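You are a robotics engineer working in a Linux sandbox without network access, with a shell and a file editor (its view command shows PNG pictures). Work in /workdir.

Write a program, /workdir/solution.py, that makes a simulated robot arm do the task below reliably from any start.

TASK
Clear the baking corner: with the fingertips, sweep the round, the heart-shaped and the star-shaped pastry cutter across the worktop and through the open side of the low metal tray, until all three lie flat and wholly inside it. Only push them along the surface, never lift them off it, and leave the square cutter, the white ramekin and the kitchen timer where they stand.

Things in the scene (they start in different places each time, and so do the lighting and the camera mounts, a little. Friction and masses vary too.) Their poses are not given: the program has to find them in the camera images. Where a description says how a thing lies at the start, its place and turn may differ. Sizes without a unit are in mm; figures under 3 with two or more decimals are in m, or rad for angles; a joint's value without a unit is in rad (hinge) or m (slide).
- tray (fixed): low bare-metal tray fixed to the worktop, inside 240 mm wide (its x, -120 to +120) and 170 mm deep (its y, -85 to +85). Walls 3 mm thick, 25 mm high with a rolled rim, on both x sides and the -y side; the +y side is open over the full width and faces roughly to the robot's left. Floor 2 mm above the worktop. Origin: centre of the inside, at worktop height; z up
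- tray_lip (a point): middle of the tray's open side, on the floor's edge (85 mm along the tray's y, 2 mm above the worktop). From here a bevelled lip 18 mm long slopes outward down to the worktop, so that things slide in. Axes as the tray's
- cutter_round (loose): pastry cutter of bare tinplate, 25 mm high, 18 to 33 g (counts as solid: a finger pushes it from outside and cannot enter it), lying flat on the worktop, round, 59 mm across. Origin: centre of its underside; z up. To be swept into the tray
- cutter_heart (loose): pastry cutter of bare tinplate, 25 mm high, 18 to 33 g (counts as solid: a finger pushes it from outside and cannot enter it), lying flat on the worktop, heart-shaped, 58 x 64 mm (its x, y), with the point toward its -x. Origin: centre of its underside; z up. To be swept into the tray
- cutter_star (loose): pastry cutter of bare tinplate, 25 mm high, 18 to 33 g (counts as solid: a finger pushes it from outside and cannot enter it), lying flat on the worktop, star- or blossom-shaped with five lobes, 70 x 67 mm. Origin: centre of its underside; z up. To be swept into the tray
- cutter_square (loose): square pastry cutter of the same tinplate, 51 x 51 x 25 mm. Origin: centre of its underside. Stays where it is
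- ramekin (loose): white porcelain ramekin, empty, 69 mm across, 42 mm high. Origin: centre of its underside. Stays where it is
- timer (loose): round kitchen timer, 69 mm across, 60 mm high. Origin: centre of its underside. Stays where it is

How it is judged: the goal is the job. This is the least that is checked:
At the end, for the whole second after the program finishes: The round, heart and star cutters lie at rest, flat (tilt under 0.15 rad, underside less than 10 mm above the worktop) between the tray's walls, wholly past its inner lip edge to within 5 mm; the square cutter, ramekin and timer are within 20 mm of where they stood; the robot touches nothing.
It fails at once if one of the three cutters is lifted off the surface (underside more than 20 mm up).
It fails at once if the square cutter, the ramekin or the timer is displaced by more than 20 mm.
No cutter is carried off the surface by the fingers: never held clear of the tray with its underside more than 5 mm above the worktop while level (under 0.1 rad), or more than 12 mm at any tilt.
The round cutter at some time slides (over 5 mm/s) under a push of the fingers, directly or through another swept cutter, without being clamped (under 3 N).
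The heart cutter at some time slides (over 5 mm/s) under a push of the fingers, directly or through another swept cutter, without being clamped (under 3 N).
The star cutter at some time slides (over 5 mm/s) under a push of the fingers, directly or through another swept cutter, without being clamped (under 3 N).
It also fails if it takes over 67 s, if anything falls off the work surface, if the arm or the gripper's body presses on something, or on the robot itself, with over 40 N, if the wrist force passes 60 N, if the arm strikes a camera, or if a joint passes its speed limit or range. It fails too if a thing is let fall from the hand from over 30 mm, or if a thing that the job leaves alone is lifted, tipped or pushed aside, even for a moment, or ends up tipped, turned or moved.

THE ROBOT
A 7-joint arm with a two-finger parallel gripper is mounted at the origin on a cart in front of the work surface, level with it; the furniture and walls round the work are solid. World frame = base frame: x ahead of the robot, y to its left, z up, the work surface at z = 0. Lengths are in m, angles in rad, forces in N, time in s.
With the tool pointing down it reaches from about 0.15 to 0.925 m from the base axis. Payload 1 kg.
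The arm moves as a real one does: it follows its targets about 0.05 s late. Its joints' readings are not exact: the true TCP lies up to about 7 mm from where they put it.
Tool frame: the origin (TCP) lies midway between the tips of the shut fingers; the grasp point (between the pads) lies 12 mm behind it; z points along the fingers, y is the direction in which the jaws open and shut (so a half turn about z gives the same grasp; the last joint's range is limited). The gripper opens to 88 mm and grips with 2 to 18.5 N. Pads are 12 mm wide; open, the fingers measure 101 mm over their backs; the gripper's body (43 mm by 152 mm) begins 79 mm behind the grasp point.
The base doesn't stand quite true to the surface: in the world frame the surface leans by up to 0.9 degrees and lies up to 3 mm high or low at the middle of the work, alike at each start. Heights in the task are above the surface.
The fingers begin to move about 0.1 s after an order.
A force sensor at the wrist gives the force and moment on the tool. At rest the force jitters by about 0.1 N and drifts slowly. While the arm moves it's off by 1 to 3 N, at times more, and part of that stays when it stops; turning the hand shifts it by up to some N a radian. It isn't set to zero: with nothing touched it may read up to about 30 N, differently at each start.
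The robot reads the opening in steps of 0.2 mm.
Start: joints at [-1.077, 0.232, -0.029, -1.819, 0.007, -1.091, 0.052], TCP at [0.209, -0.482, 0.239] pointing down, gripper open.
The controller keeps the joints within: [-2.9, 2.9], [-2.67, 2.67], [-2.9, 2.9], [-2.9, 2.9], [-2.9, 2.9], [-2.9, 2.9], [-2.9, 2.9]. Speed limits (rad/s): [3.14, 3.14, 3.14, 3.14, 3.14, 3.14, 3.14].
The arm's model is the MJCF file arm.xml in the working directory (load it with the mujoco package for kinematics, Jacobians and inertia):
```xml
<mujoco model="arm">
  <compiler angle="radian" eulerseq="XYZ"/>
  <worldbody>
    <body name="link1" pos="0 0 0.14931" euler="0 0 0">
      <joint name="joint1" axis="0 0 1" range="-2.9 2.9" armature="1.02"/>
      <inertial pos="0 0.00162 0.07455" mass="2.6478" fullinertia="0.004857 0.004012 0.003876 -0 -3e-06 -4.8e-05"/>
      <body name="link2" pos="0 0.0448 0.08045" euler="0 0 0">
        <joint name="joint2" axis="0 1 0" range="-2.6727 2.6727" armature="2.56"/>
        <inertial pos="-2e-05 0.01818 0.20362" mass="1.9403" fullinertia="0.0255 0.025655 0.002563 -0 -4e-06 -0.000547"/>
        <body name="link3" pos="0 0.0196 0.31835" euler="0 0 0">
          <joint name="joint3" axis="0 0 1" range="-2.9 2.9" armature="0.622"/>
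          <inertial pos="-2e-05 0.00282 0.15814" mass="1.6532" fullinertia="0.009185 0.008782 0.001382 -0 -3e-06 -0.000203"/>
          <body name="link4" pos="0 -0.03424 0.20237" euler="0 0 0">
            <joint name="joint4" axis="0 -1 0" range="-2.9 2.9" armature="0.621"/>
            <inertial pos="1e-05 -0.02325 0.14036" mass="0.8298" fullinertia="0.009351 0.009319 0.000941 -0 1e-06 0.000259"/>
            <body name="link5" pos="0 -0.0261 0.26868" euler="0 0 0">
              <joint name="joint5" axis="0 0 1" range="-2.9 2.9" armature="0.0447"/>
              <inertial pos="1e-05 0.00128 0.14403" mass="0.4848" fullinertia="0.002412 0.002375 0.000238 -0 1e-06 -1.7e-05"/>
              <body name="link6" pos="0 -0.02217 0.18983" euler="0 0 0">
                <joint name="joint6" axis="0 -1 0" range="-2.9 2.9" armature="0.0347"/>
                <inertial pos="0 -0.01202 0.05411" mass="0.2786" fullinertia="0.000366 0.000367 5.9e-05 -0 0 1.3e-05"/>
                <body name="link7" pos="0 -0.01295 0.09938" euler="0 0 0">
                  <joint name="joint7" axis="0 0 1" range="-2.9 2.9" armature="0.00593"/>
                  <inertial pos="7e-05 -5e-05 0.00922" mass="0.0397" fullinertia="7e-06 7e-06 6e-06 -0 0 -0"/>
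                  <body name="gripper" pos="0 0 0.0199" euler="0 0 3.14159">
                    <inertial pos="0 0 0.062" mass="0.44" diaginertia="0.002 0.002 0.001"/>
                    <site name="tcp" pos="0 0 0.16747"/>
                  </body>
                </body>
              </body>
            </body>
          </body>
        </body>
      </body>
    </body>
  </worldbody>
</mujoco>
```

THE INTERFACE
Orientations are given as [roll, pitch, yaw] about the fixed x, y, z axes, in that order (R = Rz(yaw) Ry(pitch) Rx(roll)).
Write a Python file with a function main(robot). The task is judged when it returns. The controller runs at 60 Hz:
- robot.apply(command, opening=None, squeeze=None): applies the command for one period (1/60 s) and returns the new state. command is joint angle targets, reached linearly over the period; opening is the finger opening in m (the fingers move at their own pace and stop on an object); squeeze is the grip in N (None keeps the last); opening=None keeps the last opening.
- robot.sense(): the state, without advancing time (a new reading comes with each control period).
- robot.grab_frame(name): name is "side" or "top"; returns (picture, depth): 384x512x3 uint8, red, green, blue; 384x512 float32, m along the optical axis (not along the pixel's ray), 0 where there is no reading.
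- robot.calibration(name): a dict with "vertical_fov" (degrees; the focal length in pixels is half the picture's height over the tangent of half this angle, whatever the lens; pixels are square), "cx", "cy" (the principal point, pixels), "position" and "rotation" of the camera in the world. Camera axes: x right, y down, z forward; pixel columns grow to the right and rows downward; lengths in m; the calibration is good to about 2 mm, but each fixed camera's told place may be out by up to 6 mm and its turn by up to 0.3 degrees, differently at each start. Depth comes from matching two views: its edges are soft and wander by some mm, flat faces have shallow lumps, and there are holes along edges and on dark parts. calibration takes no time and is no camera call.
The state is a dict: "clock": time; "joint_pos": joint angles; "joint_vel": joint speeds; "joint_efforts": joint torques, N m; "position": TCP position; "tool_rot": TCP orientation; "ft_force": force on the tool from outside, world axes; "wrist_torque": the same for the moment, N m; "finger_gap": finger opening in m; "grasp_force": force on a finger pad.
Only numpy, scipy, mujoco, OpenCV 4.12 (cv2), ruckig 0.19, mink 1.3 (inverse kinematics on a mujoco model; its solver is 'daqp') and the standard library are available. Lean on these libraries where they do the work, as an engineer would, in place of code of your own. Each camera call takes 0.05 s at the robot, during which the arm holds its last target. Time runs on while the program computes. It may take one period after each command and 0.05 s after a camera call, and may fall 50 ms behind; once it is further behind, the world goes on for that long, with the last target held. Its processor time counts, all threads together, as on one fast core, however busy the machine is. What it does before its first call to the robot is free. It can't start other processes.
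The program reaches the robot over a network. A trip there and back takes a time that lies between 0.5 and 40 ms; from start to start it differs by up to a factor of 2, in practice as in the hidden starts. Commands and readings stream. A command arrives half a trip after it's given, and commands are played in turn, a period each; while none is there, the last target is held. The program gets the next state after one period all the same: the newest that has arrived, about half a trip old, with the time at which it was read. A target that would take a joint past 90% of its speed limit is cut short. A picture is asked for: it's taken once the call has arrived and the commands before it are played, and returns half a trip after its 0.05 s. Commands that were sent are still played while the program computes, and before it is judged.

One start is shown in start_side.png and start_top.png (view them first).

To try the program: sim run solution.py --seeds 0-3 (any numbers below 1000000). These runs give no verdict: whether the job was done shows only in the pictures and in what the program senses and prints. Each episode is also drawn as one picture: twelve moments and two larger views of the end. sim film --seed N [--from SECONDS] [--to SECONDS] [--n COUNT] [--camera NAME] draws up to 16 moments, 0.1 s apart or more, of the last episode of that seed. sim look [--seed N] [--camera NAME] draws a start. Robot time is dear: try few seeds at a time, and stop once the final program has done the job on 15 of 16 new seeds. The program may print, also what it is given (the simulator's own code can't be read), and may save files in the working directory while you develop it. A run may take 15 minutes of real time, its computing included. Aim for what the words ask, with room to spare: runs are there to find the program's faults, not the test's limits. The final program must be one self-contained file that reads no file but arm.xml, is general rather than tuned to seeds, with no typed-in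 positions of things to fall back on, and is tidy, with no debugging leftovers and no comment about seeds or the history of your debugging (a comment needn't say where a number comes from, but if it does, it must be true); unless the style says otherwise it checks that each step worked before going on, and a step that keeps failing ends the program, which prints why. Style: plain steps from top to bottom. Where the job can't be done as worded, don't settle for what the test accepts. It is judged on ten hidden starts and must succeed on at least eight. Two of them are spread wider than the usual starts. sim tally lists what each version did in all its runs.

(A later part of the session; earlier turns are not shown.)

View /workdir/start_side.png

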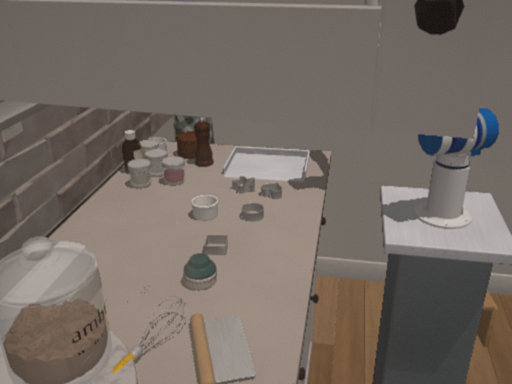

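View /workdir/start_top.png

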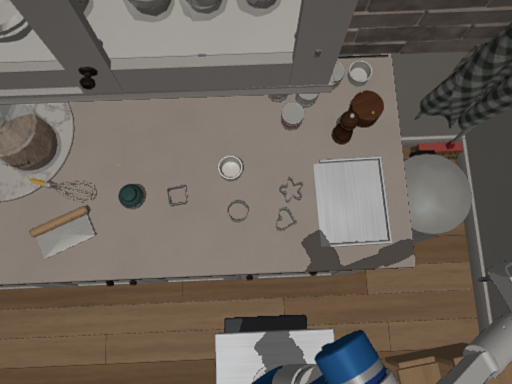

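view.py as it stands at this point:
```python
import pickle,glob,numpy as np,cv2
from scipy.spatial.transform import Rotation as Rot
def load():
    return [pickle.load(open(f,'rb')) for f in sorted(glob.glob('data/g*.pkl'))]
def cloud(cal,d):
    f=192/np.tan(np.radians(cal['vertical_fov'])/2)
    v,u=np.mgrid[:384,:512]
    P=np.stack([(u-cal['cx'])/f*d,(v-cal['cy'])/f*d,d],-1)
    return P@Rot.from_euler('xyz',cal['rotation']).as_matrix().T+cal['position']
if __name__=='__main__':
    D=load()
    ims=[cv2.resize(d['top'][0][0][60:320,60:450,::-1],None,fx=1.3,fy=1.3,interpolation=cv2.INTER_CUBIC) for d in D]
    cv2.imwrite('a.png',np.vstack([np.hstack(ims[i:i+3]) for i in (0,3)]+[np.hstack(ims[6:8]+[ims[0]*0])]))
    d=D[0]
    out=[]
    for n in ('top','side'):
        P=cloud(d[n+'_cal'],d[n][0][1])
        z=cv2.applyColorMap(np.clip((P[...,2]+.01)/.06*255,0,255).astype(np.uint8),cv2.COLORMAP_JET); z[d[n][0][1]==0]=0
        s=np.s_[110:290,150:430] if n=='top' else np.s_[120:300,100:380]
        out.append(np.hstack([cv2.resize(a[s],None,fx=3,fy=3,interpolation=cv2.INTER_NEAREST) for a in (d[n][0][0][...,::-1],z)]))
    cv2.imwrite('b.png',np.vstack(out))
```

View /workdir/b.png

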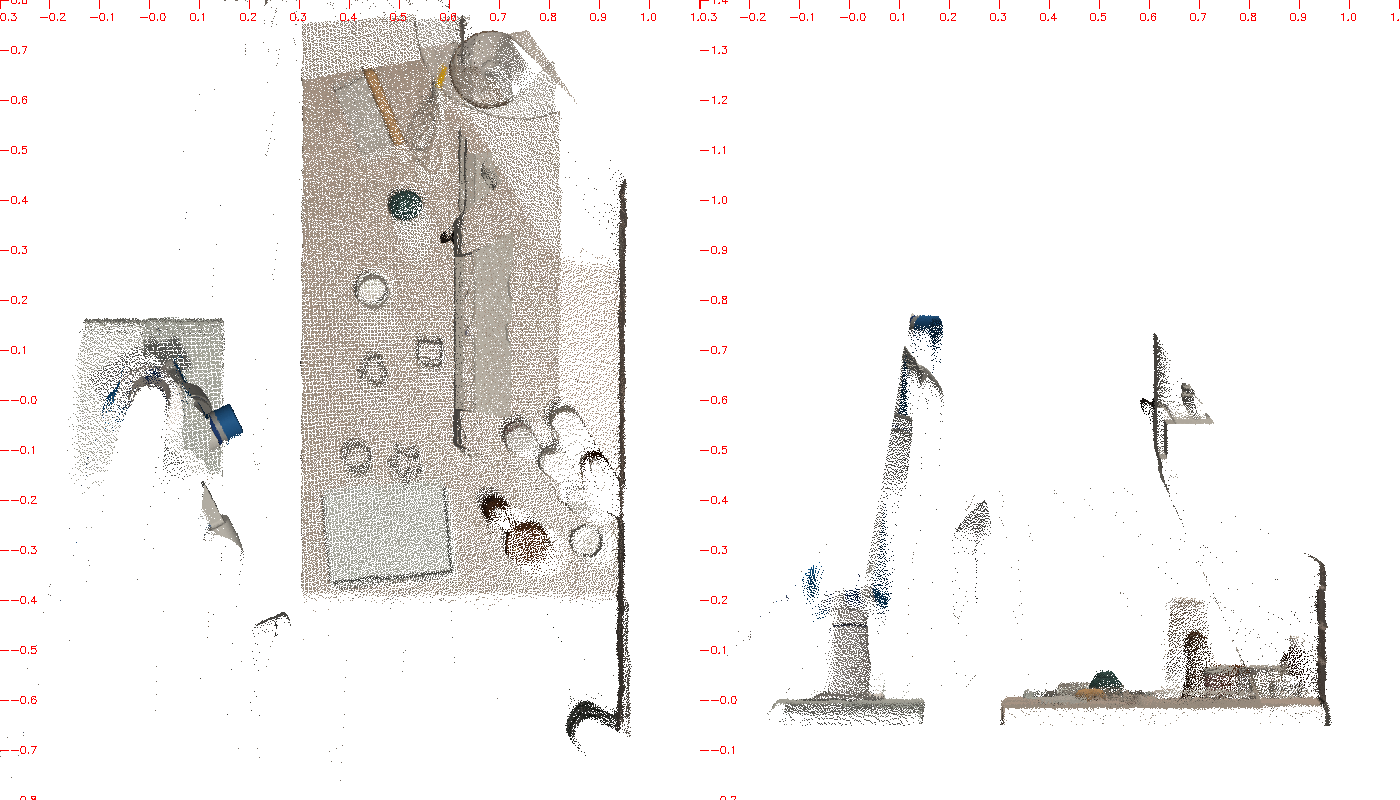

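```bash
cd /workdir; cat > solution.py <<'E'
"""Sweep the round, heart and star pastry cutters into the tray.

The top camera's depth picture gives the tray, the cutters and whatever is in the way.
The half-open fingers form a fork that cradles a cutter and slides it along a straight
line. After every push the arm stands aside, looks at the result and plans the next one.
"""
from dataclasses import dataclass

import cv2
import mink
import mujoco
import numpy as np
import ruckig
from scipy import ndimage, optimize
from scipy.spatial.transform import Rotation

PERIOD = 1 / 60
LAST_PUSH_START = 54.0          # s; a later push might not finish in the time allowed
SWEPT = ("round", "heart", "star")

# Tray, in its own frame.
TRAY_HALF_WIDTH, TRAY_HALF_DEPTH, TRAY_WALL = 0.120, 0.085, 0.003
INSIDE_MARGIN = 0.010           # a cutter is done when seen this far past the lip edge

# Map of the space in front of the robot.
MAP_LOW, MAP_HIGH, CELL = np.array([0.26, -0.56]), np.array([0.80, 0.60]), 0.002
FRAMES = 6                      # depth pictures averaged for one look
RIM_HEIGHT = 0.016              # height at which a thin 25 mm wall appears in the depth picture
MIN_MATCH = 0.45                # least correlation at which an outline counts as found

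# Hand.
FORK_GAP, RELEASE_GAP = 0.040, 0.052
FINGER_THICKNESS, FINGER_HALF_WIDTH = 0.0065, 0.006
BODY_HALF_LENGTH, BODY_HALF_WIDTH = 0.076, 0.022
SEAT = 0.027                    # TCP behind the centre of a cradled cutter
RUN_UP = 0.022                  # further behind the cutter's outline at which the fingers land
BACK_OFF = 0.018
PUSH_HEIGHT, SLOW_HEIGHT, HOVER_HEIGHT = 0.010, 0.042, 0.090
TRAVEL_SPEED, LIFT_SPEED, PUSH_SPEED, LAND_SPEED, TOUCH_SPEED = 0.55, 0.20, 0.07, 0.035, 0.008
BLOCKED_FORCE, TOUCH_FORCE = 8.0, 2.5

# Planning: the clearance wanted and the least accepted.
KEEP_CLEAR = (0.035, 0.012)     # from things that must not be touched
PASS_CLEAR = (0.020, 0.002)     # from the tray's walls and the other swept cutters
PUSH_COST = 0.6                 # an extra push costs as much as this many metres of pushing


class Failure(Exception):
    """A step that cannot be made to work."""


# ---------------------------------------------------------------- shapes

def rotation2(angle):
    return np.array([[np.cos(angle), -np.sin(angle)], [np.sin(angle), np.cos(angle)]])


def polyline(corners, per_side):
    return np.vstack([np.linspace(a, b, per_side) for a, b in zip(corners, corners[1:])])


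def make_outlines():
    """Each thing's wall as points about its centre, and the turns at which to look for it."""
    t = np.linspace(0, 2 * np.pi, 120, endpoint=False)
    circle = np.c_[np.cos(t), np.sin(t)]
    heart = 0.002 * np.c_[13 * np.cos(t) - 5 * np.cos(2 * t) - 2 * np.cos(3 * t) - np.cos(4 * t),
                          16 * np.sin(t) ** 3]
    star = circle * (0.0275 + 0.008 * np.cos(5 * t))[:, None]
    square = 0.025 * polyline([(1, 1), (-1, 1), (-1, -1), (1, -1), (1, 1)], 30)
    x, y = TRAY_HALF_WIDTH + TRAY_WALL / 2, TRAY_HALF_DEPTH + TRAY_WALL / 2
    tray = polyline([(x, TRAY_HALF_DEPTH), (x, -y), (-x, -y), (-x, TRAY_HALF_DEPTH)], 130)
    outlines = {"round": 0.029 * circle, "heart": heart, "star": star, "square": square, "tray": tray}
    turns = {"round": [0], "heart": range(0, 360, 12), "star": range(0, 72, 9),
             "square": range(0, 90, 10), "tray": range(-45, 46, 3)}
    return outlines, {name: np.radians(degrees) for name, degrees in turns.items()}


OUTLINES, TURNS = make_outlines()
RADIUS = {name: np.linalg.norm(points, axis=1).max() for name, points in OUTLINES.items()}


@dataclass
class Thing:
    name: str
    centre: np.ndarray
    turn: float
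    match: float

    def to_world(self, points):
        return points @ rotation2(self.turn).T + self.centre

    def to_local(self, points):
        return (points - self.centre) @ rotation2(self.turn)

    def outline(self):
        return self.to_world(OUTLINES[self.name])


def is_inside(cutter, tray):
    x, y = tray.to_local(cutter.outline()).T
    middle = tray.to_local(cutter.centre)
    return abs(middle[0]) < TRAY_HALF_WIDTH and middle[1] > -TRAY_HALF_DEPTH \
        and y.max() < TRAY_HALF_DEPTH - INSIDE_MARGIN


# ---------------------------------------------------------------- seeing

GRID = np.stack(np.meshgrid(*(np.arange(a, b, CELL) for a, b in zip(MAP_LOW, MAP_HIGH)),
                            indexing="ij"), axis=-1)
MAP_SHAPE = GRID.shape[:2]


def cells(points):
    """Map indices of points; those outside the map go to its border."""
    index = np.rint((points - MAP_LOW) / CELL).astype(int)
    return index[..., 0].clip(0, MAP_SHAPE[0] - 1), index[..., 1].clip(0, MAP_SHAPE[1] - 1)


def mark(points):
    mask = np.zeros(MAP_SHAPE, bool)
    mask[cells(points)] = True
    return mask


def distance_to(mask):
    return CELL * cv2.distanceTransform((~mask).astype(np.uint8), cv2.DIST_L2, cv2.DIST_MASK_PRECISE)


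class View:
    """One look from the top camera, as heights above the worktop."""

    def __init__(self, robot):
        depths = np.array([robot.grab_frame("top")[1] for _ in range(FRAMES)])
        readings = (depths > 0).sum(axis=0)
        depth = depths.sum(axis=0) / np.maximum(readings, 1)
        valid = readings >= FRAMES / 2

        camera = robot.calibration("top")
        focal = depth.shape[0] / 2 / np.tan(np.radians(camera["vertical_fov"]) / 2)
        principal = np.array([camera["cx"], camera["cy"]])
        axes = Rotation.from_euler("xyz", camera["rotation"]).as_matrix()
        pixels = np.stack(np.indices(depth.shape)[::-1], axis=-1)
        rays = np.dstack([(pixels - principal) / focal, np.ones(depth.shape)])
        cloud = (rays * depth[..., None]) @ axes.T + camera["position"]
        mapped = valid & np.all((cloud[..., :2] > MAP_LOW) & (cloud[..., :2] < MAP_HIGH), axis=-1)

        self.plane = self.fit_worktop(cloud[mapped][::5])
        height = np.where(valid, cloud[..., 2] - self.surface(cloud[..., :2]), 0).astype(np.float32)

        # Points in space, without those that soft depth edges leave hanging in the air.
        step = cv2.morphologyEx(np.where(valid, depth, 0).astype(np.float32),
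                                cv2.MORPH_GRADIENT, np.ones((3, 3), np.uint8))
        solid = mapped & (step < 0.10)
        self.points, self.heights = cloud[solid][:, :2], height[solid]

        # The height picture redrawn on the map; thin walls stand out in it as ridges.
        seen = (np.dstack([GRID, self.surface(GRID) + RIM_HEIGHT]) - camera["position"]) @ axes
        source = (seen[..., :2] / seen[..., 2:] * focal + principal).astype(np.float32)
        self.height = cv2.remap(height, source, None, cv2.INTER_LINEAR, borderValue=-1)
        smooth = cv2.GaussianBlur(self.height.clip(-0.003, None), (0, 0), 1.0)
        ridges = cv2.morphologyEx(smooth, cv2.MORPH_TOPHAT, np.ones((11, 11), np.uint8))
        self.ridges = np.where(distance_to(smooth > 0.028) > 0.008, ridges.clip(0, 0.012), 0)

    @staticmethod
    def fit_worktop(points):
        terms = np.c_[points[:, :2], np.ones(len(points))]
        plane = np.zeros(3)
        for band in (0.025, 0.010, 0.005, 0.004):
            near = np.abs(points[:, 2] - terms @ plane) < band
            if near.sum() < 500:
                raise Failure("the worktop is not in view")
            plane = np.linalg.lstsq(terms[near], points[near, 2], rcond=None)[0]
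        return plane

    def surface(self, xy):
        return xy @ self.plane[:2] + self.plane[2]


def best_match(ridges, name):
    """The place and turn at which a thing's outline fits the ridges best."""
    half = int((RADIUS[name] + 0.008) / CELL)
    padded = np.pad(ridges, half)
    padded += np.random.default_rng(0).normal(0, 5e-4, padded.shape)   # keeps blank areas from matching
    best = Thing(name, np.zeros(2), 0.0, -1.0)
    for turn in TURNS[name]:
        template = np.zeros((2 * half + 1,) * 2, np.uint8)
        corners = (OUTLINES[name] @ rotation2(turn).T / CELL + half)[:, ::-1]
        cv2.polylines(template, [np.rint(16 * corners).astype(np.int32)], False, 255, 1, cv2.LINE_AA, 4)
        template = cv2.GaussianBlur(template.astype(np.float32), (0, 0), 1.7)
        _, match, _, (column, row) = cv2.minMaxLoc(cv2.matchTemplate(padded, template, cv2.TM_CCOEFF_NORMED))
        if match > best.match:
            best = Thing(name, GRID[row, column], turn, match)
    return best


def erase(ridges, thing, width):
    return np.where(distance_to(mark(thing.outline())) < width, np.median(ridges), ridges)


def find_tray(view):
    tray = best_match(view.ridges, "tray")
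    if tray.match < MIN_MATCH:
        raise Failure(f"the tray was not found (match {tray.match:.2f})")

    def moved(change):
        return Thing("tray", tray.centre + 0.01 * change[:2], tray.turn + 0.1 * change[2], tray.match)

    def misfit(change):
        return -ndimage.map_coordinates(soft, ((moved(change).outline() - MAP_LOW) / CELL).T, order=1).sum()

    soft = cv2.GaussianBlur(view.ridges, (0, 0), 1.5)
    simplex = np.vstack([np.zeros(3), 0.2 * np.eye(3)])
    return moved(optimize.minimize(misfit, np.zeros(3), method="Nelder-Mead",
                                   options={"initial_simplex": simplex, "xatol": 0.01}).x)


def find_cutters(view, tray):
    """All four cutters. The surest match is taken first, and no other may claim its place."""
    ridges = erase(view.ridges, tray, 0.006)
    matches = {name: best_match(ridges, name) for name in SWEPT + ("square",)}
    found = {}
    while matches:
        cutter = matches.pop(max(matches, key=lambda name: matches[name].match))
        if cutter.match < MIN_MATCH:
            raise Failure(f"the {cutter.name} cutter was not found (match {cutter.match:.2f})")
        found[cutter.name] = cutter
        ridges = erase(ridges, cutter, 0.006)
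        for name, other in matches.items():
            if np.linalg.norm(other.centre - cutter.centre) < 0.04:
                matches[name] = best_match(ridges, name)
    return found
E
cat > tp.py <<'E'
import time,sys
from view import *
import solution as S
class Fake:
    def __init__(s,d): s.d=d; s.i=0
    def grab_frame(s,n): s.i+=1; return s.d[n][s.i%len(s.d[n])]
    def calibration(s,n): return s.d[n+'_cal']
def pic(v,things):
    im=cv2.cvtColor((v.ridges/.012*255).astype(np.uint8),cv2.COLOR_GRAY2BGR)
    im=cv2.resize(im,None,fx=2,fy=2)
    for t in things:
        for p in (t.outline()-S.MAP_LOW)/S.CELL*2+.5: im[int(round(p[0])),int(round(p[1]))]=(0,0,255)
    return im
if __name__=='__main__':
    cv2.setNumThreads(1)
    out=[]
    for d in load():
        t0=time.process_time();v=S.View(Fake(d));t1=time.process_time();tr=S.find_tray(v);t2=time.process_time();c=S.find_cutters(v,tr);t3=time.process_time()
        print(np.diff([t0,t1,t2,t3]).round(2),tr.centre.round(3),round(tr.turn,3),round(tr.match,2),[(n,tr.to_local(k.centre).round(3).tolist(),round(k.match,2)) for n,k in c.items()])
        print('   cross', {n:round(S.best_match(S.erase(v.ridges,c[n],.012),n).match,2) for n in c})
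        out.append(pic(v,[tr,*c.values()])[20:400,140:1000])
    cv2.imwrite('a.png',np.vstack([np.hstack(out[i:i+2]) for i in (0,2,4,6)]))
E
python tp.py
```

View /workdir/a.png

```text
[0.08 0.16 0.15] [ 0.476 -0.271] 0.088 0.83 [('star', [0.049, 0.146], 0.9), ('round', [-0.05, 0.168], 0.87), ('heart', [-0.0, 0.339], 0.84), ('square', [0.114, 0.367], 0.82)]
   cross {'star': 0.6, 'round': 0.7, 'heart': 0.65, 'square': 0.74}
[0.04 0.16 0.15] [ 0.46  -0.301] 0.013 0.83 [('heart', [0.054, 0.144], 0.87), ('round', [-0.004, 0.329], 0.86), ('star', [-0.054, 0.162], 0.84), ('square', [0.124, 0.336], 0.79)]
   cross {'heart': 0.63, 'round': 0.59, 'star': 0.61, 'square': 0.78}
[0.04 0.17 0.15] [ 0.49  -0.261] 0.083 0.84 [('heart', [-0.045, 0.16], 0.84), ('star', [0.049, 0.16], 0.84), ('square', [0.116, 0.361], 0.84), ('round', [-0.009, 0.333], 0.82)]
   cross {'heart': 0.65, 'star': 0.61, 'square': 0.77, 'round': 0.69}
[0.03 0.15 0.15] [ 0.458 -0.279] -0.095 0.91 [('square', [0.113, 0.353], 0.87), ('round', [0.049, 0.197], 0.87), ('star', [0.015, 0.32], 0.83), ('heart', [-0.047, 0.198], 0.8)]
   cross {'square': 0.8, 'round': 0.74, 'star': 0.62, 'heart': 0.7}
[0.03 0.15 0.15] [ 0.486 -0.285] -0.09 0.87 [('round', [-0.043, 0.163], 0.87), ('heart', [0.002, 0.336], 0.84), ('star', [0.054, 0.174], 0.81), ('square', [0.125, 0.353], 0.8)]
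   cross {'round': 0.63, 'heart': 0.62, 'star': 0.6, 'square': 0.74}
[0.03 0.14 0.15] [ 0.457 -0.26 ] -0.044 0.89 [('heart', [-0.052, 0.159], 0.87), ('round', [0.04, 0.2], 0.86), ('square', [0.029, 0.505], 0.85), ('star', [-0.004, 0.338], 0.76)]
   cross {'heart': 0.7, 'round': 0.76, 'square': 0.82, 'star': 0.63}
[0.03 0.15 0.15] [ 0.484 -0.284] -0.024 0.86 [('heart', [-0.02, 0.345], 0.85), ('round', [0.047, 0.149], 0.82), ('square', [0.01, 0.512], 0.8), ('star', [-0.046, 0.177], 0.8)]
   cross {'heart': 0.65, 'round': 0.58, 'square': 0.74, 'star': 0.61}
[0.03 0.15 0.15] [ 0.497 -0.229] -0.051 0.87 [('star', [-0.049, 0.195], 0.9), ('heart', [0.052, 0.164], 0.9), ('round', [-0.008, 0.331], 0.85), ('square', [0.118, 0.328], 0.82)]
   cross {'star': 0.61, 'heart': 0.65, 'round': 0.61, 'square': 0.76}
```

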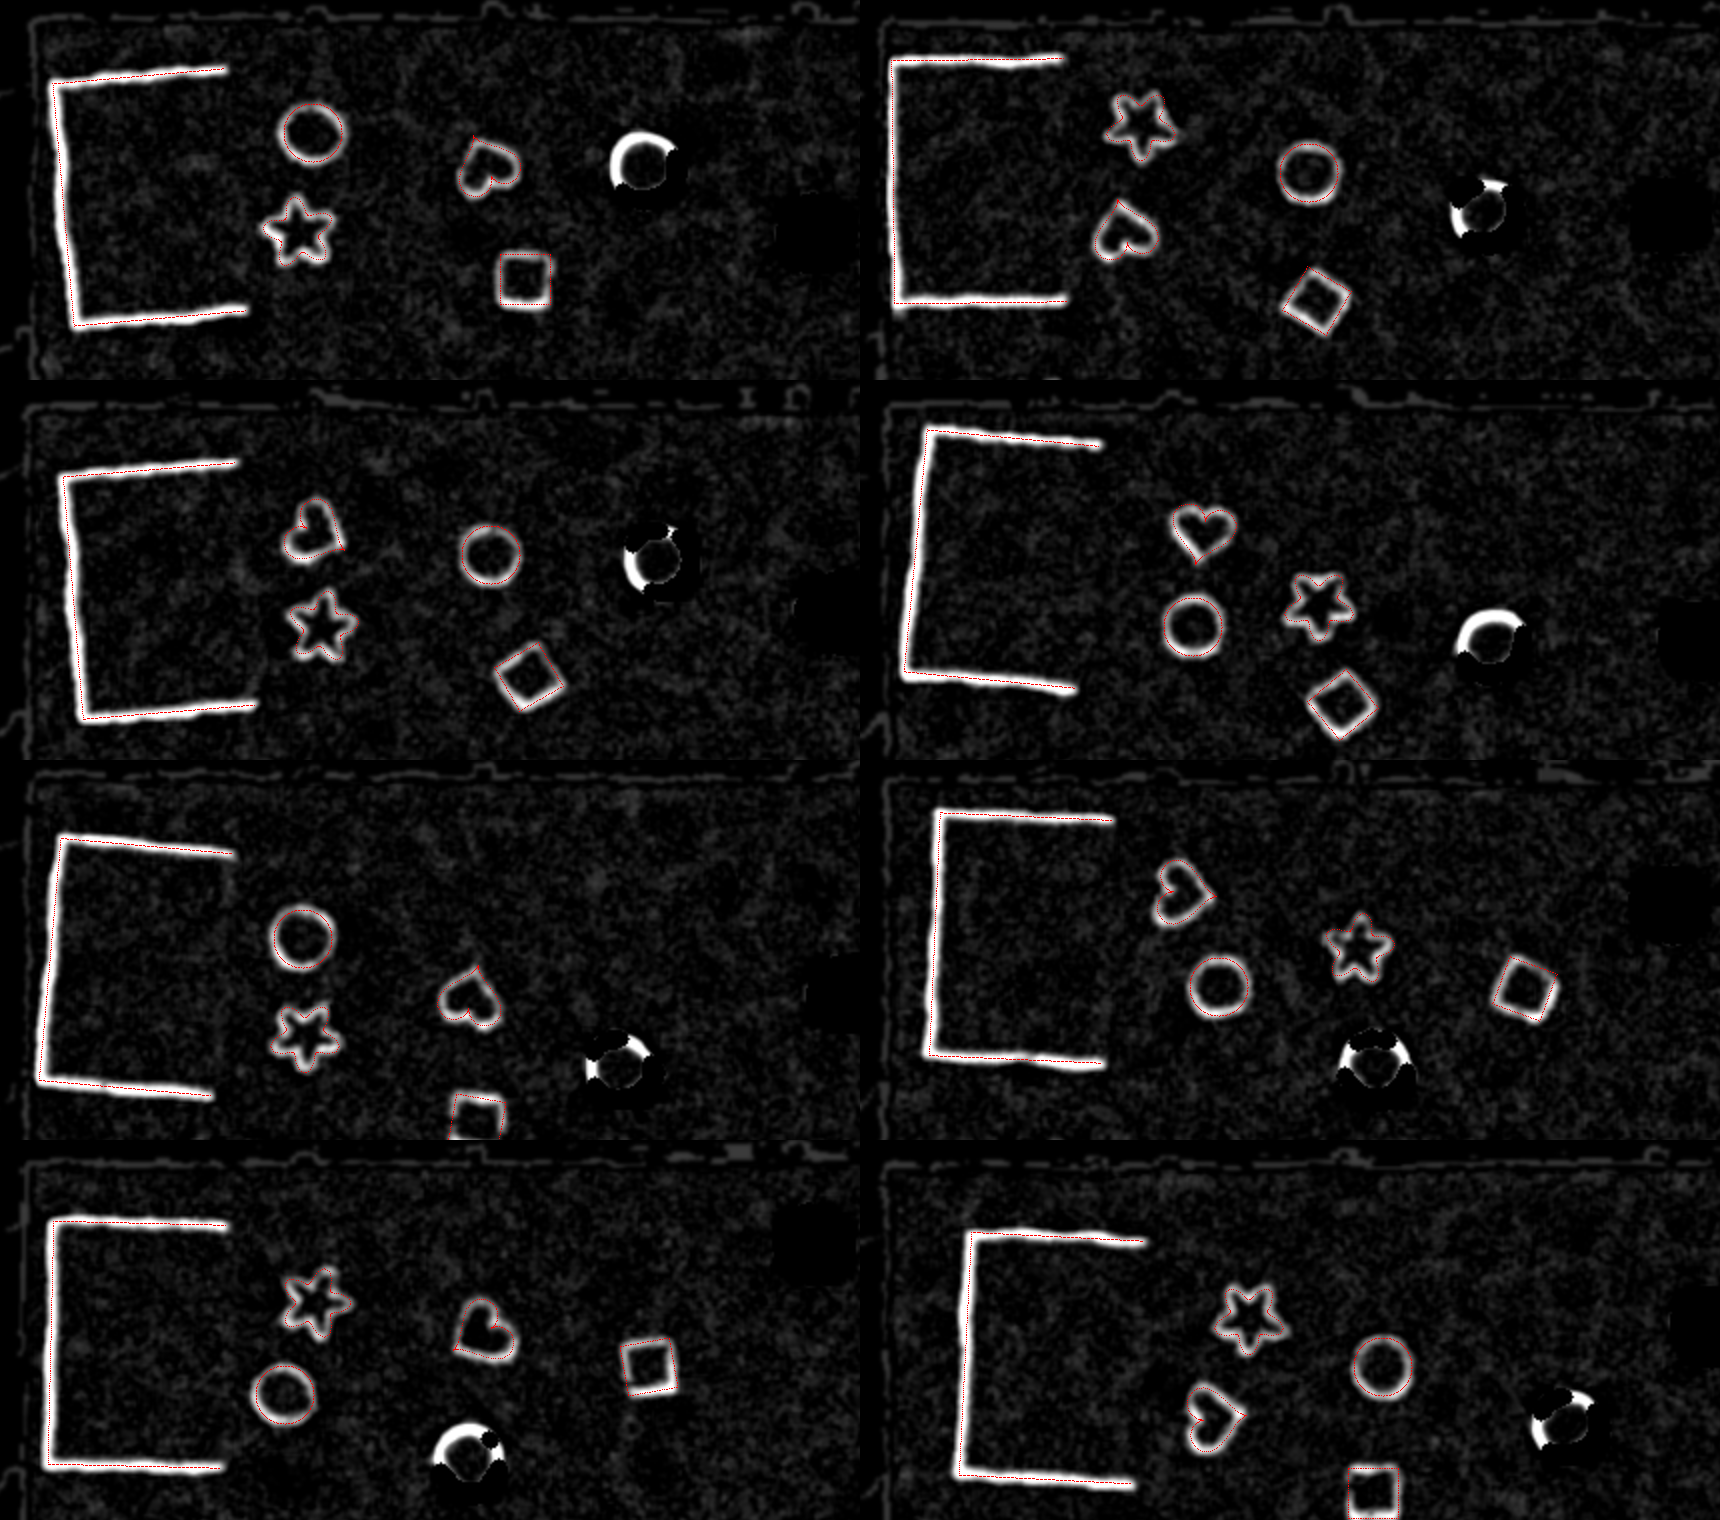

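```bash
cd /workdir; python - <<'E'
s=open('solution.py').read()
s=s[:s.index('def best_match')]
s=s.replace('''    outlines = {"round": 0.029 * circle, "heart": heart, "star": star, "square": square, "tray": tray}
    turns = {"round": [0], "heart": range(0, 360, 12), "star": range(0, 72, 9),
             "square": range(0, 90, 10), "tray": range(-45, 46, 3)}
''','''    outlines = {"round": 0.029 * circle, "heart": heart, "star": star, "square": square,
                "ramekin": 0.032 * circle, "tray": tray}
    turns = {"round": [0], "heart": range(0, 360, 12), "star": range(0, 72, 9),
             "square": range(0, 90, 10), "ramekin": [0], "tray": range(-45, 46, 3)}
''')
s=s.replace('''        self.height = cv2.remap(height, source, None, cv2.INTER_LINEAR, borderValue=-1)
        smooth = cv2.GaussianBlur(self.height.clip(-0.003, None), (0, 0), 1.0)
        ridges = cv2.morphologyEx(smooth, cv2.MORPH_TOPHAT, np.ones((11, 11), np.uint8))
        self.ridges = np.where(distance_to(smooth > 0.028) > 0.008, ridges.clip(0, 0.012), 0)
''','''        mapped_height = cv2.remap(height, source, None, cv2.INTER_LINEAR, borderValue=-1)
        self.off_worktop = mapped_height < -0.03
        self.height = cv2.GaussianBlur(mapped_height.clip(-0.003, None), (0, 0), 1.0)
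        ridges = cv2.morphologyEx(self.height, cv2.MORPH_TOPHAT, np.ones((11, 11), np.uint8))
        self.ridges = np.where(distance_to(self.height > 0.045) > 0.012, ridges, 0)
''')
s=s.replace('''    x, y = tray.to_local(cutter.outline()).T
    middle = tray.to_local(cutter.centre)
    return abs(middle[0]) < TRAY_HALF_WIDTH and middle[1] > -TRAY_HALF_DEPTH \\
        and y.max() < TRAY_HALF_DEPTH - INSIDE_MARGIN
''','''    x, y = tray.to_local(cutter.centre)
    front = tray.to_local(cutter.outline())[:, 1].max()
    return abs(x) < TRAY_HALF_WIDTH and y > -TRAY_HALF_DEPTH and front < TRAY_HALF_DEPTH - INSIDE_MARGIN
''')
s=s.replace('MIN_MATCH = 0.45 ','MIN_MATCH = 0.55 ')
s=s.replace('''RIM_HEIGHT =''','''THIN_RIDGE = 0.012              # about how high the depth picture shows a cutter's thin wall
RIM_HEIGHT =''')
s=s.replace("# height at which a thin 25 mm wall appears in the depth picture","# height at which the picture of a 25 mm wall is laid on the map")
s+='''def match_outline(ridges, name):
    """For every map cell: how well a thing's outline fits the ridges there, and at which turn."""
    half = int((RADIUS[name] + 0.008) / CELL)
    padded = np.pad(ridges, half)
    padded += np.random.default_rng(0).normal(0, 5e-4, padded.shape)   # keeps blank areas from matching
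    matches = []
    for turn in TURNS[name]:
        template = np.zeros((2 * half + 1,) * 2, np.uint8)
        corners = (OUTLINES[name] @ rotation2(turn).T / CELL + half)[:, ::-1]
        cv2.polylines(template, [np.rint(16 * corners).astype(np.int32)], False, 255, 1, cv2.LINE_AA, 4)
        template = cv2.GaussianBlur(template.astype(np.float32), (0, 0), 1.7)
        matches.append(cv2.matchTemplate(padded, template, cv2.TM_CCOEFF_NORMED))
    return np.max(matches, axis=0), TURNS[name][np.argmax(matches, axis=0)]


def best_fit(name, match, turn, where=True):
    cell = np.unravel_index(np.where(where, match, -1).argmax(), MAP_SHAPE)
    return Thing(name, GRID[cell], turn[cell], match[cell])


def confirmed(thing):
    if thing.match < MIN_MATCH:
        raise Failure(f"'{thing.name}' was not found in the picture (match {thing.match:.2f})")
    return thing


def near(point, distance):
    return np.linalg.norm(GRID - point, axis=-1) < distance


def find_tray(view):
    ridges = view.ridges.clip(0, THIN_RIDGE)
    tray = confirmed(best_fit("tray", *match_outline(ridges, "tray")))
    soft = cv2.GaussianBlur(ridges, (0, 0), 1.5)

    def moved(change):
        return Thing("tray", tray.centre + 0.01 * change[:2], tray.turn + 0.1 * change[2], tray.match)

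    def misfit(change):
        return -ndimage.map_coordinates(soft, ((moved(change).outline() - MAP_LOW) / CELL).T, order=1).sum()

    simplex = np.vstack([np.zeros(3), 0.2 * np.eye(3)])
    return moved(optimize.minimize(misfit, np.zeros(3), method="Nelder-Mead",
                                   options={"initial_simplex": simplex, "xatol": 0.01}).x)


def find_things(view, tray):
    """The ramekin and the four cutters, by name."""
    walls = distance_to(mark(tray.outline())) < 0.006
    high_ridges = np.where(walls, 0, (view.ridges - THIN_RIDGE).clip(0, None))
    ramekin = confirmed(best_fit("ramekin", *match_outline(high_ridges, "ramekin")))
    ridges = np.where(walls | near(ramekin.centre, 0.044), np.median(view.ridges),
                      view.ridges.clip(0, THIN_RIDGE))

    # The shapes resemble one another, so the likeliest spots are shared out among them jointly.
    names = SWEPT + ("square",)
    fits = [match_outline(ridges, name) for name in names]
    any_shape = np.max([match for match, _ in fits], axis=0)
    options = []
    for _ in range(len(names) + 2):
        spot = GRID[np.unravel_index(any_shape.argmax(), MAP_SHAPE)]
        any_shape[near(spot, 0.042)] = -1
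        around = near(spot, 0.010)
        options.append([best_fit(name, *fit, around) for name, fit in zip(names, fits)])
    chosen = optimize.linear_sum_assignment([[t.match for t in row] for row in options], maximize=True)
    things = [ramekin] + [confirmed(options[i][j]) for i, j in zip(*chosen)]
    return {thing.name: thing for thing in things}


# ---------------------------------------------------------------- planning

@dataclass
class Push:
    name: str
    start: np.ndarray           # the cutter's centre before the push
    goal: np.ndarray            # and after it
    cost: float


def landing_distance(name):
    """How far behind a cutter's centre the TCP comes down."""
    return np.sqrt((RADIUS[name] + RUN_UP) ** 2 - (FORK_GAP / 2) ** 2) + FINGER_HALF_WIDTH


def crowding(clearance, wanted, least):
    """Cost of passing something closely: none with the wanted clearance, endless below the least."""
    shortfall = np.clip((wanted - clearance) / (wanted - least), 0, None)
    return np.where(clearance < least, np.inf, shortfall ** 2)


class Planner:
    """Chooses straight pushes that keep the cutter, the fingers and the hand clear of the rest."""

    def __init__(self, view, tray, things):
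        self.tray, self.things = tray, things
        self.walls = distance_to(mark(tray.outline())) - TRAY_WALL
        self.swept = {name: distance_to(mark(things[name].outline())) for name in SWEPT}
        known = np.min([self.walls, *self.swept.values()], axis=0) < 0.012
        others = ((view.height > 0.012) & ~known) | mark(things["square"].outline())
        self.keep_off = distance_to(others)
        self.edge = distance_to(view.off_worktop)
        self.tall = distance_to(mark(view.points[(view.heights > 0.075) & (view.heights < 0.30)]))
        self.overhead = distance_to(mark(view.points[view.heights > 0.40]))

        places = np.stack(np.meshgrid(np.arange(-0.066, 0.067, 0.011), [-0.024, -0.008, 0.008, 0.022]),
                          axis=-1).reshape(-1, 2)
        self.places = tray.to_world(places)
        # Places at the back and toward the sides leave room for the cutters still to come.
        self.place_cost = 6 * (places[:, 1] - places[:, 1].min()) + 6 * (0.066 - np.abs(places[:, 0]))
        self.stops = tray.to_world(np.stack(np.meshgrid(np.arange(-0.20, 0.21, 0.02),
                                                        np.arange(0.12, 0.52, 0.025)), axis=-1).reshape(-1, 2))

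    def cost(self, name, start, goal):
        """Cost of pushing a cutter from each start to each goal (the arrays broadcast)."""
        start, goal = np.broadcast_arrays(start, goal)
        length = np.linalg.norm(goal - start, axis=-1)
        along = (goal - start) / np.maximum(length, 1e-6)[..., None]
        across = along[..., ::-1] * [-1, 1]
        path = np.linspace(start, goal, 30)
        hand = np.linspace(start - landing_distance(name) * along, goal - SEAT * along, 30)
        spread = (FORK_GAP + FINGER_THICKNESS) / 2
        fingers = cells(np.concatenate([hand + spread * across, hand - spread * across]))
        body = cells(np.concatenate([hand[::3] + side * (BODY_HALF_LENGTH - BODY_HALF_WIDTH) * across
                                     for side in (-1, 0, 1)]))
        path, hand = cells(path), cells(hand)
        passable = np.min([self.walls] + [self.swept[other] for other in SWEPT if other != name], axis=0)

        cost = np.where(length < 0.015, np.inf, length + PUSH_COST)
        for distance, (wanted, least), weight in ((self.keep_off, KEEP_CLEAR, 2.0), (self.edge, KEEP_CLEAR, 1.0),
                                                  (passable, PASS_CLEAR, 0.5)):
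            # A cutter that already lies too close to something may still move away from it.
            clearance = distance[path] - RADIUS[name]
            relief = np.clip(least + 0.004 - clearance[0], 0, None)
            cost += weight * crowding(clearance.min(axis=0) + relief, wanted, least)
        cost += 2.0 * crowding(self.keep_off[fingers].min(axis=0) - FINGER_HALF_WIDTH, *KEEP_CLEAR)
        cost += 1.0 * crowding(passable[fingers].min(axis=0) - FINGER_HALF_WIDTH, 0.025, 0.008)
        cost += 2.0 * crowding(self.tall[body].min(axis=0) - BODY_HALF_WIDTH, *KEEP_CLEAR)
        cost += 1.0 * crowding(self.overhead[hand].min(axis=0), 0.020, 0.001)
        return cost

    def first_push(self, name):
        """The first push of the cheapest way into the tray, direct or with one stop."""
        start = self.things[name].centre
        direct = self.cost(name, start, self.places) + self.place_cost
        push = Push(name, start, self.places[direct.argmin()], direct.min())
        to_stop = self.cost(name, start, self.stops)
        useful = to_stop + PUSH_COST < push.cost
        if useful.any():
            stops = self.stops[useful]
            onward = self.cost(name, stops[:, None], self.places[::2]) + self.place_cost[::2]
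            total = to_stop[useful] + onward.min(axis=1)
            if total.min() < push.cost:
                push = Push(name, start, stops[total.argmin()], total.min())
        return push

    def next_push(self, names):
        push = min((self.first_push(name) for name in names), key=lambda push: push.cost)
        if not np.isfinite(push.cost):
            raise Failure(f"there is no clear way into the tray for: {', '.join(names)}")
        return push


# ---------------------------------------------------------------- moving

class Arm:
    """Straight-line moves of the downward-pointing tool. A pose is (x, y, z, yaw)."""

    def __init__(self, robot):
        model = mujoco.MjModel.from_xml_path("arm.xml")
        self.robot = robot
        self.state = robot.sense()
        self.joints = mink.Configuration(model, np.array(self.state["joint_pos"]))
        self.tool = mink.FrameTask("tcp", "site", position_cost=1.0, orientation_cost=1.0)
        self.posture = mink.PostureTask(model, cost=[0, 0, 0.05, 0, 0, 0, 0])
        self.posture.set_target_from_configuration(self.joints)
        self.pose = np.append(self.state["position"], self.state["tool_rot"][2])

    def command(self, pose):
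        turn = mink.SO3.from_rpy_radians(np.pi, 0, pose[3])
        self.tool.set_target(mink.SE3.from_rotation_and_translation(turn, pose[:3]))
        for _ in range(2):
            velocity = mink.solve_ik(self.joints, [self.tool, self.posture], PERIOD, "daqp", damping=1e-6)
            self.joints.integrate_inplace(velocity, PERIOD)
        self.pose = pose
        self.state = self.robot.apply(self.joints.q)

    def wait(self, seconds, opening=None):
        """Hold still; returns the wrist force at the end of the wait."""
        forces = []
        for _ in range(round(seconds / PERIOD)):
            self.state = self.robot.apply(self.joints.q, opening=opening)
            forces.append(self.state["ft_force"])
        return np.mean(forces[-4:], axis=0)

    def move(self, position, speed, yaw=None, force_limit=None):
        """Move to a position. Returns False if the force rose past its limit and stopped the move."""
        rest_force = self.wait(0.2) if force_limit else None
        request = ruckig.InputParameter(4)
        request.current_position = self.pose
        request.target_position = np.append(position, self.pose[3] if yaw is None else yaw)
        request.max_velocity = [speed] * 3 + [1.2]
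        request.max_acceleration = [1.2] * 3 + [4.0]
        request.max_jerk = [8.0] * 3 + [25.0]
        request.synchronization = ruckig.Synchronization.Phase
        trajectory = ruckig.Trajectory(4)
        ruckig.Ruckig(4).calculate(request, trajectory)
        for time in np.arange(PERIOD, trajectory.duration + PERIOD, PERIOD):
            self.command(np.array(trajectory.at_time(min(time, trajectory.duration))[0]))
            if force_limit and np.linalg.norm(self.state["ft_force"] - rest_force) > force_limit:
                return False
        return True

    def check_arrived(self):
        self.wait(0.2)
        error = np.linalg.norm(self.state["position"] - self.pose[:3])
        if error > 0.010:
            raise Failure(f"the arm is {1000 * error:.0f} mm from its target")


def fork_yaw(along, at):
    """The tool yaw that sets the jaws across a push; of the two, the one that suits the last joint."""
    preferred = np.arctan2(at[1], at[0]) - 0.6
    return preferred + (np.arctan2(along[1], along[0]) - preferred + np.pi / 2) % np.pi - np.pi / 2


class Sweeper:
    """The motions of a push, at heights above the worktop."""

    def __init__(self, arm, surface):
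        self.arm, self.surface = arm, surface
        self.look_pose = arm.pose.copy()
        self.height_error = 0.0         # the worktop as the arm feels it, less as the camera sees it
        self.touched = False

    def above(self, xy, height):
        return np.append(xy, self.surface(xy) + self.height_error + height)

    def feel_worktop(self, xy):
        """Touch the worktop lightly, since neither camera nor arm knows its height well enough."""
        arm = self.arm
        if not arm.move(self.above(xy, 0.018), LAND_SPEED, force_limit=BLOCKED_FORCE):
            return False
        if arm.move(self.above(xy, -0.018), TOUCH_SPEED, force_limit=TOUCH_FORCE):
            raise Failure("the fingers did not find the worktop where the camera saw it")
        error = arm.state["position"][2] - self.surface(xy)
        if error > 0.015:
            return False
        self.height_error, self.touched = error, True
        arm.move(self.above(xy, PUSH_HEIGHT), LIFT_SPEED)
        return True

    def land(self, xy, yaw):
        """Bring the fork down to pushing height. Returns False if it met something on the way."""
        arm = self.arm
        arm.wait(PERIOD, opening=FORK_GAP)
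        arm.move(self.above(xy, HOVER_HEIGHT), TRAVEL_SPEED, yaw)
        arm.check_arrived()
        if abs(arm.state["finger_gap"] - FORK_GAP) > 0.004:
            raise Failure("the fingers did not take up the opening for pushing")
        arm.move(self.above(xy, SLOW_HEIGHT), LIFT_SPEED)
        if not self.touched:
            return self.feel_worktop(xy)
        return arm.move(self.above(xy, PUSH_HEIGHT), LAND_SPEED, force_limit=BLOCKED_FORCE)

    def push(self, push):
        """Carry out a push and return to the pose from which the camera's view is free."""
        arm = self.arm
        along = (push.goal - push.start) / np.linalg.norm(push.goal - push.start)
        landing = push.start - landing_distance(push.name) * along
        if self.land(landing, fork_yaw(along, landing)):
            end = self.above(push.goal - SEAT * along, PUSH_HEIGHT)
            if not arm.move(end, PUSH_SPEED, force_limit=BLOCKED_FORCE):
                print(f"The push of the {push.name} cutter was blocked.")
            # Widen the fork and draw it back, so that the cutter cannot catch on the rising fingers.
            arm.wait(0.25, opening=RELEASE_GAP)
            arm.move(self.above(arm.pose[:2] - BACK_OFF * along, PUSH_HEIGHT), PUSH_SPEED)
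        else:
            print(f"The fingers met something while coming down behind the {push.name} cutter.")
        arm.move(self.above(arm.pose[:2], HOVER_HEIGHT), LIFT_SPEED)
        arm.move(self.look_pose[:3], TRAVEL_SPEED, self.look_pose[3])
        arm.check_arrived()


# ---------------------------------------------------------------- the job

def clear_corner(robot):
    arm = Arm(robot)
    view = View(robot)
    tray = find_tray(view)
    things = at_start = find_things(view, tray)
    sweeper = Sweeper(arm, view.surface)
    misses = 0

    while outside := [name for name in SWEPT if not is_inside(things[name], tray)]:
        if arm.state["clock"] > LAST_PUSH_START:
            raise Failure(f"time ran out with these outside the tray: {', '.join(outside)}")
        push = Planner(view, tray, things).next_push(outside)
        sweeper.push(push)

        view = View(robot)
        things = find_things(view, tray)
        for name in ("square", "ramekin"):
            if np.linalg.norm(things[name].centre - at_start[name].centre) > 0.015:
                raise Failure(f"'{name}' is no longer where it stood")
        miss = np.linalg.norm(things[push.name].centre - push.goal)
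        print(f"{arm.state['clock']:.1f} s: the {push.name} cutter lies {1000 * miss:.0f} mm from its goal.")
        misses = misses + 1 if miss > 0.035 else 0
        if misses == 3:
            raise Failure("three pushes in a row went astray")


def main(robot):
    try:
        clear_corner(robot)
        print("Done: the round, heart and star cutters are in the tray.")
    except Failure as failure:
        print(f"Stopped: {failure}.")
'''
open('solution.py','w').write(s)
E
cat > tp.py <<'E'
import time,sys
from view import *
import solution as S
class Fake:
    def __init__(s,d): s.d=d; s.i=0
    def grab_frame(s,n): s.i+=1; return s.d[n][s.i%len(s.d[n])]
    def calibration(s,n): return s.d[n+'_cal']
def pic(v,things,pl=None):
    im=cv2.cvtColor((v.ridges.clip(0,.012)/.012*255).astype(np.uint8),cv2.COLOR_GRAY2BGR)
    if pl:
        im[pl.keep_off==0]=(0,200,200); im[pl.tall==0]=(255,0,0); im[pl.overhead==0]=(255,0,255); im[pl.edge==0]=(0,80,0)
    im=cv2.resize(im,None,fx=1.5,fy=1.5)
    for t in things:
        for p in (t.outline()-S.MAP_LOW)/S.CELL*1.5+.25: im[int(round(p[0])),int(round(p[1]))]=(0,0,255)
    return im
def px(p): return tuple(int(a) for a in ((p-S.MAP_LOW)/S.CELL*1.5)[::-1])
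if __name__=='__main__':
    cv2.setNumThreads(1)
    out=[]
    for d in load():
        t0=time.process_time();v=S.View(Fake(d));t1=time.process_time();tr=S.find_tray(v);t2=time.process_time();c=S.find_things(v,tr);t3=time.process_time()
        print(np.diff([t0,t1,t2,t3]).round(2),[(n,round(float(k.match),2)) for n,k in c.items()])
        pl=S.Planner(v,tr,c); im=pic(v,[tr,*c.values()],pl)
        for i in range(6):
            o=[n for n in S.SWEPT if not S.is_inside(c[n],tr)]
            if not o: break
            t0=time.process_time();p=S.Planner(v,tr,c).next_push(o)
            print('  ',p.name,tr.to_local(p.start).round(3),tr.to_local(p.goal).round(3),round(p.cost,2),'t',round(time.process_time()-t0,2))
            cv2.arrowedLine(im,px(p.start),px(p.goal),(0,255,0),1,tipLength=.05)
            v.height[S.near(p.start,.05)]=0
            c[p.name].centre=p.goal
        out.append(im)
    cv2.imwrite('a.png',np.vstack([np.hstack(out[i:i+2]) for i in (0,2,4,6)]))
E
python tp.py
```

View /workdir/a.png

```text
[0.07 0.19 0.21] [('ramekin', 0.8), ('star', 0.9), ('round', 0.87), ('heart', 0.84), ('square', 0.82)]
   round [-0.05   0.168] [-0.066 -0.024] 0.79 t 0.03
   star [0.049 0.146] [ 0.066 -0.024] 0.8 t 0.03
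   heart [-0.     0.339] [-0.     0.022] 1.62 t 0.03
[0.03 0.17 0.22] [('ramekin', 0.68), ('heart', 0.87), ('round', 0.86), ('star', 0.84), ('square', 0.79)]
   heart [0.054 0.144] [ 0.066 -0.024] 0.77 t 0.04
   star [-0.054  0.162] [-0.066 -0.024] 0.82 t 0.03
   round [-0.004  0.329] [0.011 0.022] 1.52 t 0.03
[0.03 0.16 0.22] [('ramekin', 0.82), ('heart', 0.84), ('star', 0.84), ('square', 0.84), ('round', 0.82)]
   heart [-0.045  0.16 ] [-0.066 -0.024] 0.8 t 0.03
   star [0.049 0.16 ] [ 0.066 -0.024] 0.81 t 0.03
   round [-0.009  0.333] [-0.     0.022] 1.58 t 0.03
[0.03 0.17 0.24] [('ramekin', 0.73), ('square', 0.87), ('round', 0.87), ('star', 0.83), ('heart', 0.8)]
   round [0.049 0.197] [ 0.066 -0.024] 0.82 t 0.03
   heart [-0.047  0.198] [-0.066 -0.024] 0.83 t 0.03
   star [0.015 0.32 ] [-0.     0.022] 1.68 t 0.03
[0.03 0.18 0.23] [('ramekin', 0.8), ('round', 0.87), ('heart', 0.84), ('star', 0.81), ('square', 0.8)]
   round [-0.043  0.163] [-0.066 -0.024] 0.79 t 0.04
   star [0.054 0.174] [ 0.066 -0.024] 0.83 t 0.04
   heart [0.002 0.336] [-0.     0.022] 1.7 t 0.04
[0.03 0.18 0.24] [('ramekin', 0.81), ('heart', 0.87), ('round', 0.86), ('square', 0.85), ('star', 0.76)]
   heart [-0.052  0.159] [-0.066 -0.024] 0.79 t 0.03
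   round [0.04 0.2 ] [ 0.066 -0.024] 0.83 t 0.03
   star [-0.004  0.338] [-0.011  0.022] 1.58 t 0.03
[0.03 0.17 0.23] [('ramekin', 0.78), ('heart', 0.85), ('round', 0.82), ('square', 0.8), ('star', 0.8)]
   round [0.047 0.149] [ 0.066 -0.024] 0.78 t 0.04
   star [-0.046  0.177] [-0.066 -0.024] 0.81 t 0.04
   heart [-0.02   0.345] [-0.     0.022] 1.68 t 0.03
[0.03 0.17 0.23] [('ramekin', 0.76), ('star', 0.9), ('heart', 0.9), ('round', 0.85), ('square', 0.82)]
   heart [0.052 0.164] [ 0.066 -0.024] 0.8 t 0.04
   star [-0.049  0.195] [-0.066 -0.024] 0.84 t 0.04
   round [-0.008  0.331] [0.011 0.022] 1.52 t 0.03
```

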